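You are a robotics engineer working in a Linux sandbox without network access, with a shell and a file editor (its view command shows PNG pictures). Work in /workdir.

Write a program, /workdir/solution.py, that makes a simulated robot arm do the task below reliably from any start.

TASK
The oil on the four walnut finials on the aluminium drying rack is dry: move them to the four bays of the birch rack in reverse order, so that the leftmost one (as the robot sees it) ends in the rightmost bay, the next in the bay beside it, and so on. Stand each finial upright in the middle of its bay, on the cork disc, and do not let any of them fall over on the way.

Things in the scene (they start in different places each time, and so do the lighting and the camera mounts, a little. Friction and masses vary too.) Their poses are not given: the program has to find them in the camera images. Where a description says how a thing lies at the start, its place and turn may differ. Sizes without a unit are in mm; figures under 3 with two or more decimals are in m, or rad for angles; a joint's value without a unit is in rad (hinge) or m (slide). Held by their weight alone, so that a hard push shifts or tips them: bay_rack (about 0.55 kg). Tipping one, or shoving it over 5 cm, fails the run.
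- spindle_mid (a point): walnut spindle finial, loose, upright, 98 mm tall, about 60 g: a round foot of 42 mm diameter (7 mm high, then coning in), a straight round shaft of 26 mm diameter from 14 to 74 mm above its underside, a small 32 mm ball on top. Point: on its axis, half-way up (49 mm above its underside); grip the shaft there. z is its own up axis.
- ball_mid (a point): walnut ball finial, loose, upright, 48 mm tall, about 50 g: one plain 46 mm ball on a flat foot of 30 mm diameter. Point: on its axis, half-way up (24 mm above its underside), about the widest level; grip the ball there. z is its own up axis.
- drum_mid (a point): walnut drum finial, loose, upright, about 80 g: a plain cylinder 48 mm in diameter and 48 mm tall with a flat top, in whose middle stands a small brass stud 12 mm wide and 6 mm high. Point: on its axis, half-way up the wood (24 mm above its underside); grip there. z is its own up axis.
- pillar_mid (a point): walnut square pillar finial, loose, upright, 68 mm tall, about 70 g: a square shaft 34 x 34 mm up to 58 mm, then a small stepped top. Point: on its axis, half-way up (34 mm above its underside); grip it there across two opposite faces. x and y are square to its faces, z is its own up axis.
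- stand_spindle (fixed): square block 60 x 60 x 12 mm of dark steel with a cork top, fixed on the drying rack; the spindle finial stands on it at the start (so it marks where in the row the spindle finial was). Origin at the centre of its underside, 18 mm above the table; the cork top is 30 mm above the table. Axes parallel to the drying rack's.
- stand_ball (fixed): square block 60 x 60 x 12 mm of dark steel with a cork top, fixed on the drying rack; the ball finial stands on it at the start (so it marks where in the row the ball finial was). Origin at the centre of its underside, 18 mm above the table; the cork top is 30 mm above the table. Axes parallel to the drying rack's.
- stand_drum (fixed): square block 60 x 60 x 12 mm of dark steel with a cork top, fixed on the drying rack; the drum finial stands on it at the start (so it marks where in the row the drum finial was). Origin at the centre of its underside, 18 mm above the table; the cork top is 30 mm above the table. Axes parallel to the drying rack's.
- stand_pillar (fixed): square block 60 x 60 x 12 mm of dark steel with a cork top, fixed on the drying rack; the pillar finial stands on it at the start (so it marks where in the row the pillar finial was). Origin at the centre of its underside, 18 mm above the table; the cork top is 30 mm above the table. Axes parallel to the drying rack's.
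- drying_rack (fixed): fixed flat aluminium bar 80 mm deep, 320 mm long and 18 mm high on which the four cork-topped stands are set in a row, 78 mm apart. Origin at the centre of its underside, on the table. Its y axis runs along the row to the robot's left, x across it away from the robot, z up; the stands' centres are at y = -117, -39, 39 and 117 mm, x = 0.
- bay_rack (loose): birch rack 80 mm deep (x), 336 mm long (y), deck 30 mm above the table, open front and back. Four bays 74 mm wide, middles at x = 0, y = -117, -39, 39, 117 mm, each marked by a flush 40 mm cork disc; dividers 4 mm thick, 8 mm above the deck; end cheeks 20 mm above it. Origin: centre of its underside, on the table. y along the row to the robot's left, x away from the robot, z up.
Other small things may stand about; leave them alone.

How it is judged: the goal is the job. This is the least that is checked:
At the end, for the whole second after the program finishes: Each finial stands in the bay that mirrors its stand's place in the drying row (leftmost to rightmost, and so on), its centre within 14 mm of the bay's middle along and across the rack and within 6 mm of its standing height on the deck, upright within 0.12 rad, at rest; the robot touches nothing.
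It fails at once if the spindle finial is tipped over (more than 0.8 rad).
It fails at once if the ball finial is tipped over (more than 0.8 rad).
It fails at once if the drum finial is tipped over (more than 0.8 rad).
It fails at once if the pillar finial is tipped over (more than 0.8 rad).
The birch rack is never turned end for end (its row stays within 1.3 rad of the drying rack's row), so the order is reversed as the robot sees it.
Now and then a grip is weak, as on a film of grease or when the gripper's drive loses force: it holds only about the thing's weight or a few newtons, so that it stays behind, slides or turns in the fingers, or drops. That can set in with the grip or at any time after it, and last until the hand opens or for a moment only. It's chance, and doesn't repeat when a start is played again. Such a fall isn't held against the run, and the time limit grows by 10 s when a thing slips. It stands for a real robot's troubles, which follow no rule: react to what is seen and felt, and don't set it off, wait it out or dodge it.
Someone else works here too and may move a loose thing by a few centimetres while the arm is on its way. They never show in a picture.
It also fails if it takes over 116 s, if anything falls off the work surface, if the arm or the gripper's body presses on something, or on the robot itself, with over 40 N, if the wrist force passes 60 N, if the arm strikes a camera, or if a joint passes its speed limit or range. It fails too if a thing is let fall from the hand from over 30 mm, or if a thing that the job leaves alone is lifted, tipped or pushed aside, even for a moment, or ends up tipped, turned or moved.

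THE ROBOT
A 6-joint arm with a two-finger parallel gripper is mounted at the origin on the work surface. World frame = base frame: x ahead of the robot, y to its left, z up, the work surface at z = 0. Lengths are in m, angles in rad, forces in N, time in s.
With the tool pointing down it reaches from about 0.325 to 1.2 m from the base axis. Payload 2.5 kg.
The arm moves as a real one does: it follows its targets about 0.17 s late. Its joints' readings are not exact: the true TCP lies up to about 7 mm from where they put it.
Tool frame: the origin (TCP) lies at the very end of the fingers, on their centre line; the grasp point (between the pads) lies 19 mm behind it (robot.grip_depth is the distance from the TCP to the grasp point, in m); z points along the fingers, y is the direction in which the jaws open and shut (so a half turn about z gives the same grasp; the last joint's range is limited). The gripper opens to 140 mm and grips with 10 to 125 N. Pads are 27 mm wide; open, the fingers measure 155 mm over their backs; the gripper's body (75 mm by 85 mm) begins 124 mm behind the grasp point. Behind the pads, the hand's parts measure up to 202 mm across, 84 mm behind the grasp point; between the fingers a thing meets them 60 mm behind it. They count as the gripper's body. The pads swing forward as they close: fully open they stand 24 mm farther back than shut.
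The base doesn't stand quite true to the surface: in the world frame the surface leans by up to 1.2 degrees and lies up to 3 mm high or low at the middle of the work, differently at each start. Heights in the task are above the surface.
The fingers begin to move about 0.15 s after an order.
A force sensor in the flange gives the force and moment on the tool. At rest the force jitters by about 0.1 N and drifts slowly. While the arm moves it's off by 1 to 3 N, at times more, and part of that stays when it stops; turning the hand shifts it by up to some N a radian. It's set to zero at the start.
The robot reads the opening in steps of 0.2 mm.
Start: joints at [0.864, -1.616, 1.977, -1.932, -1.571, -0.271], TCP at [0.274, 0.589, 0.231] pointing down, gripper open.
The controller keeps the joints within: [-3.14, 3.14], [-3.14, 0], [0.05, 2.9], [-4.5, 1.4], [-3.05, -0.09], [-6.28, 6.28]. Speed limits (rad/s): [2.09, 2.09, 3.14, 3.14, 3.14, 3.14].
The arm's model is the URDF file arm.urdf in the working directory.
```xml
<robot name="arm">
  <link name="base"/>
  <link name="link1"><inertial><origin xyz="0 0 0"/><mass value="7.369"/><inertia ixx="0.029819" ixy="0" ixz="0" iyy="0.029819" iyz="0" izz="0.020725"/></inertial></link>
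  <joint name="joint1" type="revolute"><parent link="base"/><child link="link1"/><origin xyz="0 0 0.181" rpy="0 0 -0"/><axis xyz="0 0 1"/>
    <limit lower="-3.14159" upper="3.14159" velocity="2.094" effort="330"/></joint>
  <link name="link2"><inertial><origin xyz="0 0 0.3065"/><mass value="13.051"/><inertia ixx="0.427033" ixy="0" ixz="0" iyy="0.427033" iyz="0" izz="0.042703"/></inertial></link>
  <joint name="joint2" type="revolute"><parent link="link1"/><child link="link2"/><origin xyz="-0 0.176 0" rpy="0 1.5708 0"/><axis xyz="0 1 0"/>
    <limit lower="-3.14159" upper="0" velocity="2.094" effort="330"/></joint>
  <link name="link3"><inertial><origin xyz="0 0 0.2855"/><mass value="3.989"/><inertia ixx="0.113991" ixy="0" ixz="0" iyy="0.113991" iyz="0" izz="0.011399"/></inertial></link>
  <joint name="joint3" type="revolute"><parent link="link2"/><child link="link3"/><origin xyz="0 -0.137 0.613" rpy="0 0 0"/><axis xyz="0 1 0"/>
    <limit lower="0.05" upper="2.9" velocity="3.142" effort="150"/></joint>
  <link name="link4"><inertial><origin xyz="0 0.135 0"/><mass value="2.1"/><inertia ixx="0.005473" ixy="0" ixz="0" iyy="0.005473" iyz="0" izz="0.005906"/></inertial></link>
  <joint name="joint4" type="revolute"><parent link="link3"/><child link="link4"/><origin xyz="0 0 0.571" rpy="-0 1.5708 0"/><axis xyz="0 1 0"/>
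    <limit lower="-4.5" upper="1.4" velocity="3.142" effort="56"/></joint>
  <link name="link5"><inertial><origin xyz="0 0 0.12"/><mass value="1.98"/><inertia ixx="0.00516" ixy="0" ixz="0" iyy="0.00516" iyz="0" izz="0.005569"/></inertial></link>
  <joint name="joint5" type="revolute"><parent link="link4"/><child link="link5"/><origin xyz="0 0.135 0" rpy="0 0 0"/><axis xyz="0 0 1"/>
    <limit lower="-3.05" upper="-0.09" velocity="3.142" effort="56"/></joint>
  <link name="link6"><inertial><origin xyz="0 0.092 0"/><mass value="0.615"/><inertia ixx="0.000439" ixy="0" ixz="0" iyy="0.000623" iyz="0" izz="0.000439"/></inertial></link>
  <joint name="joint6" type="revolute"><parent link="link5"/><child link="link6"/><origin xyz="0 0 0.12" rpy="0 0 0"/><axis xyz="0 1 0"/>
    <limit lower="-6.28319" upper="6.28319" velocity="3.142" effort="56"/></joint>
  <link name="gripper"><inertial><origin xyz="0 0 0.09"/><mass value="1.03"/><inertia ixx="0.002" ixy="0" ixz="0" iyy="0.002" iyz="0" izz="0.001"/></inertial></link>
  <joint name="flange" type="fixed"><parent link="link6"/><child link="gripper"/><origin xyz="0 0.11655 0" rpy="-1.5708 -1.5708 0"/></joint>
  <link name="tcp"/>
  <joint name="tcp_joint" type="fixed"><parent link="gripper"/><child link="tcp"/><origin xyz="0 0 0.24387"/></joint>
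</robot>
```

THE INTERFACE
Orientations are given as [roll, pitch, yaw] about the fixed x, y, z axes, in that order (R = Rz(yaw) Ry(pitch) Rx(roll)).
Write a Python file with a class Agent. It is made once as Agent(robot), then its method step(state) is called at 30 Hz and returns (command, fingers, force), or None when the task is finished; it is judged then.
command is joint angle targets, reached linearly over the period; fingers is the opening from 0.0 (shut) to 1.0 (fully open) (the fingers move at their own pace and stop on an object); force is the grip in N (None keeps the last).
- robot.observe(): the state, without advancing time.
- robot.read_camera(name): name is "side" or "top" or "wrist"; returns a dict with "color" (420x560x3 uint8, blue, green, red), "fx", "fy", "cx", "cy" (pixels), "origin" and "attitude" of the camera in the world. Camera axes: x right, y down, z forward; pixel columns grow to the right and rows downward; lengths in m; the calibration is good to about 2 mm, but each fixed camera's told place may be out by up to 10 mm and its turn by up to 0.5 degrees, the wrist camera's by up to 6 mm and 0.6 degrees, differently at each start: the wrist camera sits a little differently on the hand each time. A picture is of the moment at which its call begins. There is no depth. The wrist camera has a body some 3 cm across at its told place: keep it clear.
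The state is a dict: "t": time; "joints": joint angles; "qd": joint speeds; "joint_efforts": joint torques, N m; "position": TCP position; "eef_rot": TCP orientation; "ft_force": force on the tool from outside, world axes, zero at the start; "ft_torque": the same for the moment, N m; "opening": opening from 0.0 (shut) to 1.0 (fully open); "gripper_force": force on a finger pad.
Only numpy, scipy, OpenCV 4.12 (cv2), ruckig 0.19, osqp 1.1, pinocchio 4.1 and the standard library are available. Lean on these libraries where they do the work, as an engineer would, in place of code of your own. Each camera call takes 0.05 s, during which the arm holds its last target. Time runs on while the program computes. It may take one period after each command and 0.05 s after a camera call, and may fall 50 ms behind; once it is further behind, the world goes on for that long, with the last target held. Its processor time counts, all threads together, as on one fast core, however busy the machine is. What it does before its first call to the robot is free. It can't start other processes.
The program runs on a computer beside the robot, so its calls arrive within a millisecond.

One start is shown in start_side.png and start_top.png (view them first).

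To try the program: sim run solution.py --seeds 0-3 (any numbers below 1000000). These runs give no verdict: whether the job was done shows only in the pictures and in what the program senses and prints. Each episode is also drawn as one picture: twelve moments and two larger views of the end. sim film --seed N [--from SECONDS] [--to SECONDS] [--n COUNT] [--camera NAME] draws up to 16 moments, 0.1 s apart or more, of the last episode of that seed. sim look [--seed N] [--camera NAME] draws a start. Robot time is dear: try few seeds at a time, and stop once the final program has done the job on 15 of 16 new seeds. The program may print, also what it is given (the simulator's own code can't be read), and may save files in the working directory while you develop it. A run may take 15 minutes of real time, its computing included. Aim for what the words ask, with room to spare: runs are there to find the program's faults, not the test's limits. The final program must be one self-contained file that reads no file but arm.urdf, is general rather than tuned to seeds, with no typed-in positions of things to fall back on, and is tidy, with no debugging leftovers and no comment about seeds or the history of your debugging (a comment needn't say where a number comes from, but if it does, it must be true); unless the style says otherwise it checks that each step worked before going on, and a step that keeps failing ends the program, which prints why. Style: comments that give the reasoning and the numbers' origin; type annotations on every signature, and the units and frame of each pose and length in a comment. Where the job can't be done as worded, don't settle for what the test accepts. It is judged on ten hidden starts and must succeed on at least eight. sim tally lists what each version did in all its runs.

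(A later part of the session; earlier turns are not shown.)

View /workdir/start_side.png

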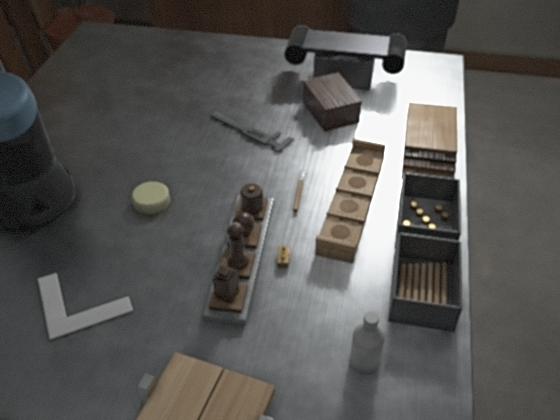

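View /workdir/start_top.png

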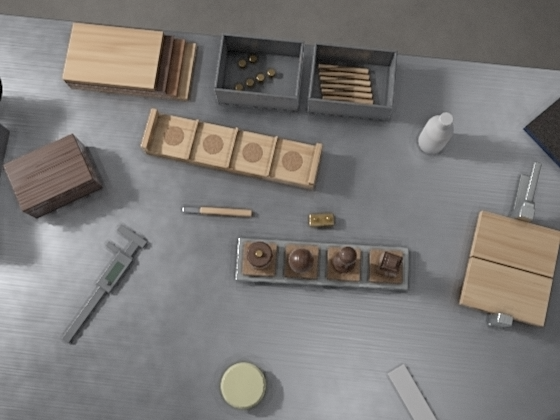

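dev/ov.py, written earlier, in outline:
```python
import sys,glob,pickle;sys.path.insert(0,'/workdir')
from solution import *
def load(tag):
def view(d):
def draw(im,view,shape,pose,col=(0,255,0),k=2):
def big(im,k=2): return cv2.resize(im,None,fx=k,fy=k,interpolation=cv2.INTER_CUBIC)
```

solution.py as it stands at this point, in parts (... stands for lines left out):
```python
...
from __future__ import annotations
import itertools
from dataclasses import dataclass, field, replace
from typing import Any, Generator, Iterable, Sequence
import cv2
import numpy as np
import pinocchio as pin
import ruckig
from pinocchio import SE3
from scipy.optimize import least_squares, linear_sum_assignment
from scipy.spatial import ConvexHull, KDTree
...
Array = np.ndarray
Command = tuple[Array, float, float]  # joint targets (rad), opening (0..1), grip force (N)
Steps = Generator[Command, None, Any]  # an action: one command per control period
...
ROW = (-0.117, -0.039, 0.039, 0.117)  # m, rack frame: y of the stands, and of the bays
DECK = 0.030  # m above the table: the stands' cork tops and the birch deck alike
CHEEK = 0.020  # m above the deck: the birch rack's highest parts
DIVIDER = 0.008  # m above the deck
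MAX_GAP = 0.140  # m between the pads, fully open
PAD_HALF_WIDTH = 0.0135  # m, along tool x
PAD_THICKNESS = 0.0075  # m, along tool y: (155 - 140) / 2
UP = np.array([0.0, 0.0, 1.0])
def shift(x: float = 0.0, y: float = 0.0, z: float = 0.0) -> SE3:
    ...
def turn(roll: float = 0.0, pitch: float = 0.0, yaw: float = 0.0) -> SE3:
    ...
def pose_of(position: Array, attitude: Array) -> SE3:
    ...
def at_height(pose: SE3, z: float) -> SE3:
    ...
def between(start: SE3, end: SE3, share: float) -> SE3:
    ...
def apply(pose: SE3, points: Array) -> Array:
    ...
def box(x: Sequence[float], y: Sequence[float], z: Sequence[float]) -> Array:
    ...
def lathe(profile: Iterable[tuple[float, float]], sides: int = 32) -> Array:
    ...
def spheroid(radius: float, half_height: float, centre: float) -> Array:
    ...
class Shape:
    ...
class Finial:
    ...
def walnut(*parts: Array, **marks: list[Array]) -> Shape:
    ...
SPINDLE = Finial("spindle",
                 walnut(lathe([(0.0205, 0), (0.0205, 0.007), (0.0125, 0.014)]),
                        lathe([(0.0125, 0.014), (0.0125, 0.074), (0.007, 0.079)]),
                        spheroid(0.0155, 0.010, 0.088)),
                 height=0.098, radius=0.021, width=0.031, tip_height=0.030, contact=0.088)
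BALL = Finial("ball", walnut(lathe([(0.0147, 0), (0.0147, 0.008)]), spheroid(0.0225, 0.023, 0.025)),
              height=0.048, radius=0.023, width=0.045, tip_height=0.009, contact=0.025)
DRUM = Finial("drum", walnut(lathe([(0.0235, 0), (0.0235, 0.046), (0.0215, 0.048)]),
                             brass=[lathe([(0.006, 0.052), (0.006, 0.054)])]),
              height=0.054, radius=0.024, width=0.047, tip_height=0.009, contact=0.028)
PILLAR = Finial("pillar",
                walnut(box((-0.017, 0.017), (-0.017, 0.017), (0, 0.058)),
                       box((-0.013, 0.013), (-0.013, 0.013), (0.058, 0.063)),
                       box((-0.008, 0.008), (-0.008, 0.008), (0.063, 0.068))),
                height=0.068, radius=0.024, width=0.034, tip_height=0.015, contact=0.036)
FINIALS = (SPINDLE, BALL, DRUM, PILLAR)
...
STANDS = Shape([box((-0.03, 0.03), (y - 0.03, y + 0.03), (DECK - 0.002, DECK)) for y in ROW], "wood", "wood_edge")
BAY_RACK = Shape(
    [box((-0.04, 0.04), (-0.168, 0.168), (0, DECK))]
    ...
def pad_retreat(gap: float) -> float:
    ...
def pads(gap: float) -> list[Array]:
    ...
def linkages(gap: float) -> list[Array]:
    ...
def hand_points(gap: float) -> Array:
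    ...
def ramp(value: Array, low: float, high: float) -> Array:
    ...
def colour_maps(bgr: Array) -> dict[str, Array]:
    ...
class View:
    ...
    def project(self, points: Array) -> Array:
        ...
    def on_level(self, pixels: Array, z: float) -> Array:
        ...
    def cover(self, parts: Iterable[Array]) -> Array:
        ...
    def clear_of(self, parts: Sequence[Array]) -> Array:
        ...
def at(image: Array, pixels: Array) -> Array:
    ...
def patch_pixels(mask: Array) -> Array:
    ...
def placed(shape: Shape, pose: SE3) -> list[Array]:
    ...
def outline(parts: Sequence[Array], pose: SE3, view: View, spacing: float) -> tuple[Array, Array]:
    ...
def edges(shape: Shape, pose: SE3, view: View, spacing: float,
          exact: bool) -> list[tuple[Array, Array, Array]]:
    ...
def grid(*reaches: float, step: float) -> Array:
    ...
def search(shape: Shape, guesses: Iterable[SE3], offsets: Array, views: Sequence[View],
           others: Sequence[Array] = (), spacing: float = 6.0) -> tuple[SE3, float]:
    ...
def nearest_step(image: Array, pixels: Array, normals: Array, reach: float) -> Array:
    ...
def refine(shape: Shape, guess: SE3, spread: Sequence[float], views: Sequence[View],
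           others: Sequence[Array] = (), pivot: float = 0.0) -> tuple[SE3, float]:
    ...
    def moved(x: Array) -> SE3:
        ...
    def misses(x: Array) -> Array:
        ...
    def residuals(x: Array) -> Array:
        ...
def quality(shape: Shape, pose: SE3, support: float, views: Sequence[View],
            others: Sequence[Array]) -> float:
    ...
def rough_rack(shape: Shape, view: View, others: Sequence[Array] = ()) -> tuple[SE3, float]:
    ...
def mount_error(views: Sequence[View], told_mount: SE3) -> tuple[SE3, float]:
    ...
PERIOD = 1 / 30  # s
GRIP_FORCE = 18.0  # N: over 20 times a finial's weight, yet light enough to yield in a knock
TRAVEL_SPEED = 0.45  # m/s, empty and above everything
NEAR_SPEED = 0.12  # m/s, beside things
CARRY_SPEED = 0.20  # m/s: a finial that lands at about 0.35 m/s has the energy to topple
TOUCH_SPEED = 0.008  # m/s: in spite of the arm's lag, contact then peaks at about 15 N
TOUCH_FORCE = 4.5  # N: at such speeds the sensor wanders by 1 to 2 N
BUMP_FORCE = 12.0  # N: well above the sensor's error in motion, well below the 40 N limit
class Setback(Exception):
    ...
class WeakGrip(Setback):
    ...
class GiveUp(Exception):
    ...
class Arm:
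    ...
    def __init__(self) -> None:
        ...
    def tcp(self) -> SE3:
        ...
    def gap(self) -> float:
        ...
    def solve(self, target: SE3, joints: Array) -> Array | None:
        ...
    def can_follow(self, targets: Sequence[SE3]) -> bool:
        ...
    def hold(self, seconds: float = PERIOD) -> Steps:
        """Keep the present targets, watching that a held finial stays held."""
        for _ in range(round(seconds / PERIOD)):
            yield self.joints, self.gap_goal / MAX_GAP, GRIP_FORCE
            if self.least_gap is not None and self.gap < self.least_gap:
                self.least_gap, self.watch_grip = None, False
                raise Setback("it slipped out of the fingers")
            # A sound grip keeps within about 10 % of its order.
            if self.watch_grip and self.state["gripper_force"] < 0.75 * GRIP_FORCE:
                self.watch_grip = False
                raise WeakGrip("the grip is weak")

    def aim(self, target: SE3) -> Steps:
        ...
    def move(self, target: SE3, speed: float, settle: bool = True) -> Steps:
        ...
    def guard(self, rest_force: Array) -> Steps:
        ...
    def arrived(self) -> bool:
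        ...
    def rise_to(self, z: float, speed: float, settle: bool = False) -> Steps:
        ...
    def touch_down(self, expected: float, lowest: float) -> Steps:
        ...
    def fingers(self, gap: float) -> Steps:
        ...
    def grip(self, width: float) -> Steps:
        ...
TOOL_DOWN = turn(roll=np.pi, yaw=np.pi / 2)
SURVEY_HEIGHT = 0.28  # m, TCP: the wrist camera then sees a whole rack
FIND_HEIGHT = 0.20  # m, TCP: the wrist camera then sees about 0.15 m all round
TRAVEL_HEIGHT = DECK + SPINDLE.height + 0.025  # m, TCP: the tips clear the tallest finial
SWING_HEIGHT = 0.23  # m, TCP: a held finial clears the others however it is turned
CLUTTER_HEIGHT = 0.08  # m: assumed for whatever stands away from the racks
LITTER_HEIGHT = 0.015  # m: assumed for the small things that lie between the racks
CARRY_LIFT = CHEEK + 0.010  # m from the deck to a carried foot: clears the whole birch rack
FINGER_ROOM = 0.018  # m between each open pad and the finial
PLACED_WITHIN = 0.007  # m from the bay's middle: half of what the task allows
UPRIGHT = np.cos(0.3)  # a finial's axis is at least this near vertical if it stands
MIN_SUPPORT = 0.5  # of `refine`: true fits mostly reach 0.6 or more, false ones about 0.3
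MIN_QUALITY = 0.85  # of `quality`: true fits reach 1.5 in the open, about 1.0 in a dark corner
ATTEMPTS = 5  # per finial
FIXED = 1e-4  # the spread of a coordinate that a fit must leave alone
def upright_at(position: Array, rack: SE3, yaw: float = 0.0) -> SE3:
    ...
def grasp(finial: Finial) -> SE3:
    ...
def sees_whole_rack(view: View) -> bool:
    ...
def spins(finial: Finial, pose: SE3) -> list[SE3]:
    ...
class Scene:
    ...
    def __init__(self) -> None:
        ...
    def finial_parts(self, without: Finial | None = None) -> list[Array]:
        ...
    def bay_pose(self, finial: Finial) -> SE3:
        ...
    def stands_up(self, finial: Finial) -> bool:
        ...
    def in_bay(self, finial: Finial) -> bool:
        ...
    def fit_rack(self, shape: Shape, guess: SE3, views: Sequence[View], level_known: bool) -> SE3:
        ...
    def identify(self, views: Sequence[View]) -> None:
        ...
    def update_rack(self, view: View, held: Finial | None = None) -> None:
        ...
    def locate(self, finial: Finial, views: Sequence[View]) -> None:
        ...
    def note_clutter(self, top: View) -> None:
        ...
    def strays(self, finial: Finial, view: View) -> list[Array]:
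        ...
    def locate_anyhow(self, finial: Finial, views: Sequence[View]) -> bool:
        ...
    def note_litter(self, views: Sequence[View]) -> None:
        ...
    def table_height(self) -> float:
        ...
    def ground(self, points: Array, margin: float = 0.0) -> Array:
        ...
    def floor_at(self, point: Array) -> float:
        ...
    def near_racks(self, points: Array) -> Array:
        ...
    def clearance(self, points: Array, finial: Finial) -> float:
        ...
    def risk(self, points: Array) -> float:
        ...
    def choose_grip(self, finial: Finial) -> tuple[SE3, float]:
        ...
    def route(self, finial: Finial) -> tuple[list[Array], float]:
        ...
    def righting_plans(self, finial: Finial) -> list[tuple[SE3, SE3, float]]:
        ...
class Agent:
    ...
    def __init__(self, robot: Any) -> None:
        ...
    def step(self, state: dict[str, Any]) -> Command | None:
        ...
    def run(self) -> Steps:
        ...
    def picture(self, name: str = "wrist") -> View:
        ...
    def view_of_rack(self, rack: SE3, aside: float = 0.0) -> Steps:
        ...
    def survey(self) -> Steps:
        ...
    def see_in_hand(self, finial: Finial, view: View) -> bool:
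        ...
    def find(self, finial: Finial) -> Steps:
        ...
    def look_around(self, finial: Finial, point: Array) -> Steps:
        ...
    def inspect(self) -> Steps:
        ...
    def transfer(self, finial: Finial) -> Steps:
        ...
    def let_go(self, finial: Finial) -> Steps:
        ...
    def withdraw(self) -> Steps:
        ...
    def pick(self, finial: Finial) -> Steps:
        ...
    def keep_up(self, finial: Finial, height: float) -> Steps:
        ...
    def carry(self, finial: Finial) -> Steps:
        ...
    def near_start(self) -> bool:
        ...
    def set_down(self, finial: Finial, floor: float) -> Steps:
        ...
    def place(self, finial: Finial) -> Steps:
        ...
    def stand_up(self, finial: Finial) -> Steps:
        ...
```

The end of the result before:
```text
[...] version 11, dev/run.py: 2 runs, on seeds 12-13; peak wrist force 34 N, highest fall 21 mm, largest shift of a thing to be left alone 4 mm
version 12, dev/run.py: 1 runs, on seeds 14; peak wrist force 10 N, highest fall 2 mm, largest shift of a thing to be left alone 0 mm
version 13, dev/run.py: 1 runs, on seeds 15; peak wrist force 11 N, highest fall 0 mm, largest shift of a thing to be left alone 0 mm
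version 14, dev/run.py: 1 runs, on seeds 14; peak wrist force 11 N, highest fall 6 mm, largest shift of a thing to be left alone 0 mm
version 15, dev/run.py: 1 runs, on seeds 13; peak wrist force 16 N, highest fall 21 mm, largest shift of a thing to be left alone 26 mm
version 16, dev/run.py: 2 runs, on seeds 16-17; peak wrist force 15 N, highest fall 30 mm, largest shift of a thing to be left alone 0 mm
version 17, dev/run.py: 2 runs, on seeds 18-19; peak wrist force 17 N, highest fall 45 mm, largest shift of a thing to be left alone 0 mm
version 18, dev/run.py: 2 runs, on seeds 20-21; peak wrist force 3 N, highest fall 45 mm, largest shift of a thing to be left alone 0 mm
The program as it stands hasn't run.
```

```bash
cd /workdir && sed -n 655,740p dev/part2.py; awk 'length>100{print FILENAME": "FNR": "length": "$0}' dev/part1.py dev/part2.py
```

```text
        arm.gap_goal = MAX_GAP
        if (yield from self.look_around(finial, scene.where[finial].translation)):
            return
        yield from arm.rise_to(SURVEY_HEIGHT, TRAVEL_SPEED)
        yield from arm.move(at_height(self.home, SURVEY_HEIGHT), TRAVEL_SPEED)
        top = self.picture("top")
        for pixel in scene.strays(finial, top)[:2]:
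            if (yield from self.look_around(finial, top.on_level(pixel, DECK))):
                return
        raise Setback("it is nowhere to be seen")

    def look_around(self, finial: Finial, point: Array) -> Steps:
        """Look for `finial` around `point` (m) from two sides; returns whether it is there."""
        above = upright_at(np.r_[point[:2], FIND_HEIGHT], self.scene.stands)
        views = []
        for aside in (-0.05, 0.05):
            yield from self.arm.move(above * shift(aside, -0.02) * TOOL_DOWN, TRAVEL_SPEED)
            views.append(self.picture())
        return self.scene.locate_anyhow(finial, views)

    def inspect(self) -> Steps:
        """Look at the birch rack and every finial on it afresh."""
        view = yield from self.view_of_rack(self.scene.rack)
        self.scene.update_rack(view)
        for finial in FINIALS:
            try:
                self.scene.locate(finial, [view])
            except Setback:
                yield from self.find(finial)

    # Handling

    def transfer(self, finial: Finial) -> Steps:
        """Bring `finial` to its bay, finding it anew after each setback."""
        scene, setback = self.scene, False
        for _ in range(ATTEMPTS):
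            try:
                if setback:
                    put_back = yield from self.let_go(finial)
                    scene.update_rack((yield from self.view_of_rack(scene.rack)))
                    if not put_back:
                        yield from self.find(finial)
                setback = False
                if not scene.stands_up(finial):
                    yield from self.stand_up(finial)
                    yield from self.find(finial)
                if scene.stands_up(finial) and not scene.in_bay(finial):
                    yield from self.pick(finial)
                    yield from self.carry(finial)
                    yield from self.place(finial)
                if scene.in_bay(finial):
                    return
            except Setback as reason:
                print(f"{self.arm.state['t']:.1f} s, {finial.name}: {reason}.")
                setback = True
        yield from self.let_go(finial)
        raise GiveUp(f"the {finial.name} finial is not in its bay after {ATTEMPTS} attempts")

    def let_go(self, finial: Finial) -> Steps:
        """Free the hand after a setback. What it still holds goes back to where it came from.

        Returns whether the finial was put back, so that its place is known.
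        """
        arm = self.arm
        still_held = arm.least_gap is not None
        if self.held is not None:
            self.scene.where[finial] = arm.tcp * self.held
        arm.watch_grip = False
        if still_held:
            back = self.taken_from * self.held.inverse()
            if self.near_start():
                above = at_height(back, arm.goal.translation[2])
                yield from arm.move(above, CARRY_SPEED, settle=False)
            else:
                yield from arm.rise_to(SWING_HEIGHT, CARRY_SPEED)
                yield from arm.move(at_height(back, SWING_HEIGHT), CARRY_SPEED)
            if arm.goal.translation[2] > back.translation[2] + CARRY_LIFT + 0.010:
                yield from arm.move(shift(z=CARRY_LIFT) * back, NEAR_SPEED)
            yield from self.set_down(finial, self.taken_from.translation[2])
            self.scene.where[finial] = self.taken_from
        self.held = None
        if arm.gap_goal == 0:
            yield from arm.fingers(finial.width + 0.020)
        yield from self.withdraw()
        return still_held

dev/part1.py: 142: 114: STANDS = Shape([box((-0.03, 0.03), (y - 0.03, y + 0.03), (DECK - 0.002, DECK)) for y in ROW], "wood", "wood_edge")
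dev/part2.py: 54: 101:             jacobian = pin.computeFrameJacobian(self.model, self.data, joints, self.frame, pin.LOCAL)
dev/part2.py: 335: 101:         """Look for `finial` in any attitude, anywhere in two `views`; return whether it is there."""
dev/part2.py: 414: 101:         """Which `points` (n, 3; m) are over the racks or between them, where nothing tall stands."""
dev/part2.py: 534: 102:             for site, yaw in itertools.product(sites, np.linspace(-np.pi, np.pi, 12, endpoint=False)):
dev/part2.py: 638: 102:             rough, _ = search(shape, [before * pivot * turn(roll=a) * pivot.inverse() for a in tilts],
dev/part2.py: 645: 102:         moved = (np.linalg.norm(change.translation[:2]) > 0.0035 or abs(change.translation[2]) > 0.005
```

```bash
cd /workdir && python3 - <<'E'
import re
p=open('dev/part1.py').read()
p=p.replace('''for y in ROW], "wood", "wood_edge")
BAY''','''for y in ROW],
               "wood", "wood_edge")
BAY''')
open('dev/part1.py','w').write(p)
p=open('dev/part2.py').read()
def R(a,b):
    global p
    assert p.count(a)==1,a
    p=p.replace(a,b)
R('''joints, self.frame, pin.LOCAL)''','''joints, self.frame,
                                                pin.LOCAL)''')
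R('''anywhere in two `views`; return whether it is there."""''','''anywhere in two `views`; return whether found."""''')
R('''are over the racks or between them, where nothing tall stands."""''','''are over or between the racks, where nothing tall stands."""''')
R('''            for site, yaw in itertools.product(sites, np.linspace(-np.pi, np.pi, 12, endpoint=False)):''','''            for site, yaw in itertools.product(sites, np.arange(-6, 6) * np.pi / 6):''')
R('''            rough, _ = search(shape, [before * pivot * turn(roll=a) * pivot.inverse() for a in tilts],
                              np.outer(np.arange(0.004, -0.045, -0.002), UP), [view])''','''            guesses = [before * pivot * turn(roll=a) * pivot.inverse() for a in tilts]
            rough, _ = search(shape, guesses, np.outer(np.arange(0.004, -0.045, -0.002), UP),
                              [view])''')
R('''        moved = (np.linalg.norm(change.translation[:2]) > 0.0035 or abs(change.translation[2]) > 0.005
''','''        moved = (np.linalg.norm(change.translation[:2]) > 0.0035
                 or abs(change.translation[2]) > 0.005
''')
open('dev/part2.py','w').write(p)
E
cat dev/t15.py; python3 - <<'E'
import glob,numpy as np
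fs=sorted(glob.glob('/workdir/data/r_*.npy'))[-12:]
for f in fs:
    T=np.load(f); g=T[:,8]; m=g>13.5
    if m.any(): print(f[-10:],np.percentile(g[m],[1,5,50,95,99,100]).round(1))
E
```

```text
import sys,time;sys.path.insert(0,'dev')
from ov import *
F={f.name:f for f in FINIALS};out=[]
for tag,i,f in (('1191855436',21,DRUM),('6485222188',12,PILLAR),('3691108768',22,PILLAR),('3775452141',11,BALL),('0986333702',39,SPINDLE),('1448348229',15,PILLAR),('1440671046',14,PILLAR)):
    L=load(tag);d=L[i];a=Scene();a.rack=SE3(d['rack']);a.stands=SE3(d['stands']);a.where={F[n]:SE3(p) for n,p in d['where'].items()};a.bay={f:1}
    V=[view(L[j])[0] for j in (i-1,i)]
    if hasattr(a,'note_clutter'):
        a.note_clutter(view(L[1])[0])
    if tag in('6485222188','1448348229'):
         V[0].pose.translation[2]<1 and setattr(sys.modules['solution'],'sees_whole_rack',lambda v:True);a.update_rack(V[0])
    t=time.time();ok=a.locate_anyhow(f,V);p=a.where[f]
    print(f.name,ok,round(time.time()-t,2),(p.translation*1e3).round(),np.degrees(pin.rpy.matrixToRpy(p.rotation)).round(), 'q',round(quality(f.shape,p,refine(f.shape,p,[1e-4]*6,V,a.finial_parts(f))[1],V,a.finial_parts(f)),2))
    try:print('   ',a.choose_grip(f)[1] if a.stands_up(f) else len(a.righting_plans(f)),round(time.time()-t,2))
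    except GiveUp as e:print(e)
    for j,v in zip((i-1,i),V):
        im=big(np.clip(L[j]['shot']['color']*1.3,0,255).astype(np.uint8),3);draw(im,v,f.shape,p,k=3);c=tuple(map(float,v.project(apply(p,np.array([0,0,.03])))*3))
        out.append(cv2.getRectSubPix(im,(400,400),c))
        if len(sys.argv)>1:
            m=v.maps['walnut_edge'];out.append(cv2.getRectSubPix(big(cv2.cvtColor(np.clip((m-np.median(m))*120+100,0,255).astype(np.uint8),8),3),(400,400),c))
sheet(out,4)
276644.npy [17.5 17.6 17.8 18.4 26.  28.5]
611767.npy [17.5 17.6 17.6 23.7 24.4 25.2]
222188.npy [17.6 18.1 18.1 24.8 25.4 25.5]
855436.npy [17.5 17.5 17.6 17.9 17.9 18.1]
810146.npy [17.5 17.6 17.9 18.3 18.7 19.3]
821950.npy [17.5 17.6 17.8 18.3 18.5 19.3]
850989.npy [17.5 17.6 17.8 18.3 18.6 19.4]
948612.npy [17.5 17.6 17.9 18.6 19.  19.9]
868559.npy [17.6 17.6 17.9 18.  18.5 19.7]
677911.npy [17.5 17.6 17.9 18.4 18.8 19.7]
671046.npy [18.1 18.1 18.1 18.2 18.2 18.2]
348229.npy [18.1 18.1 18.1 25.2 25.2 25.2]
```

```bash
cd /workdir && sed -i 's/# A sound grip keeps within about 10 % of its order./# A sound grip reads no more than about 3 % under its order./' dev/part2.py && cat dev/part1.py dev/part2.py > solution.py && cat > dev/t17.py <<'E'
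import sys,time;sys.path.insert(0,'dev')
from ov import *
F={f.name:f for f in FINIALS}
for tag,i,f in (('1448348229',15,PILLAR),('1440671046',14,PILLAR)):
    L=load(tag);d=L[i];a=Scene();a.rack=SE3(d['rack']);a.stands=SE3(d['stands']);a.where={F[n]:SE3(p) for n,p in d['where'].items()};a.bay={f:1}
    V=[view(L[j])[0] for j in (i-1,i)]
    a.note_clutter(view(L[1])[0])
    a.locate_anyhow(f,V)
    for g,p in a.where.items(): 
        q=a.stands.actInv(p);print(g.name,(q.translation*1e3).round(),q.rotation[:,2].round(2))
    print('rack',(a.stands.actInv(a.rack).translation*1e3).round())
    print(len(a.righting_plans(f)))
    pose=a.where[f];tilt=np.arccos(pose.rotation[2,2])
    for lean in (0.8,1.1):
      for depth in (0.009,0,-0.009):
        grip=shift(z=f.height/2)*turn(roll=-lean)*shift(z=-depth)*TOOL_DOWN
        pts=apply(pose*grip,np.vstack([hand_points(f.width),hand_points(f.width+.01)]))
        c=np.array([a.clearance(p[None],f) for p in pts]);k=c.argmin()
        print(lean,depth,round(c[k]*1e3),(apply(a.stands.inverse(),pts[k])*1e3).round(),(apply((pose*grip).inverse(),pts[k])*1e3).round())
E
python3 dev/t17.py
```

```text
drum [   0. -115.   30.] [-0. -0.  1.]
spindle [ -2. -39.  30.] [-0. -0.  1.]
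ball [-2. 39. 30.] [-0. -0.  1.]
pillar [-84.   3.  13.] [ 0.42 -0.91 -0.02]
rack [-140.   59.   -3.]
0
0.8 0.009 -104 [  1. -51.  30.] [-20.  53. -61.]
0.8 0 -101 [-23. -53.  33.] [-13.  30. -46.]
0.8 -0.009 -94 [-20. -59.  39.] [-13.  30. -46.]
1.1 0.009 -90 [ -1. -43.  44.] [-20.  53. -61.]
1.1 0 -82 [  1. -46.  52.] [-20.  53. -61.]
1.1 -0.009 -81 [-24. -49.  52.] [-13.  29. -46.]
spindle [   0. -117.   30.] [ 0. -0.  1.]
drum [  0. -41.  30.] [ 0. -0.  1.]
ball [-2. 41. 30.] [ 0. -0.  1.]
pillar [59. 43. 21.] [ 0.01 -1.    0.05]
rack [124.  66.  -3.]
0
0.8 0.009 -55 [ -16. -113.   79.] [ -43.  -63. -143.]
0.8 0 -48 [ -17. -119.   86.] [ -43.  -63. -143.]
0.8 -0.009 -47 [ 27. -28.  37.] [-13. -29. -31.]
1.1 0.009 -56 [28. 18. 28.] [ 13. -29. -16.]
1.1 0 -46 [ 26. -16.  39.] [-14. -29. -31.]
1.1 -0.009 -53 [27. 17. 31.] [ 13. -30.  -1.]
```

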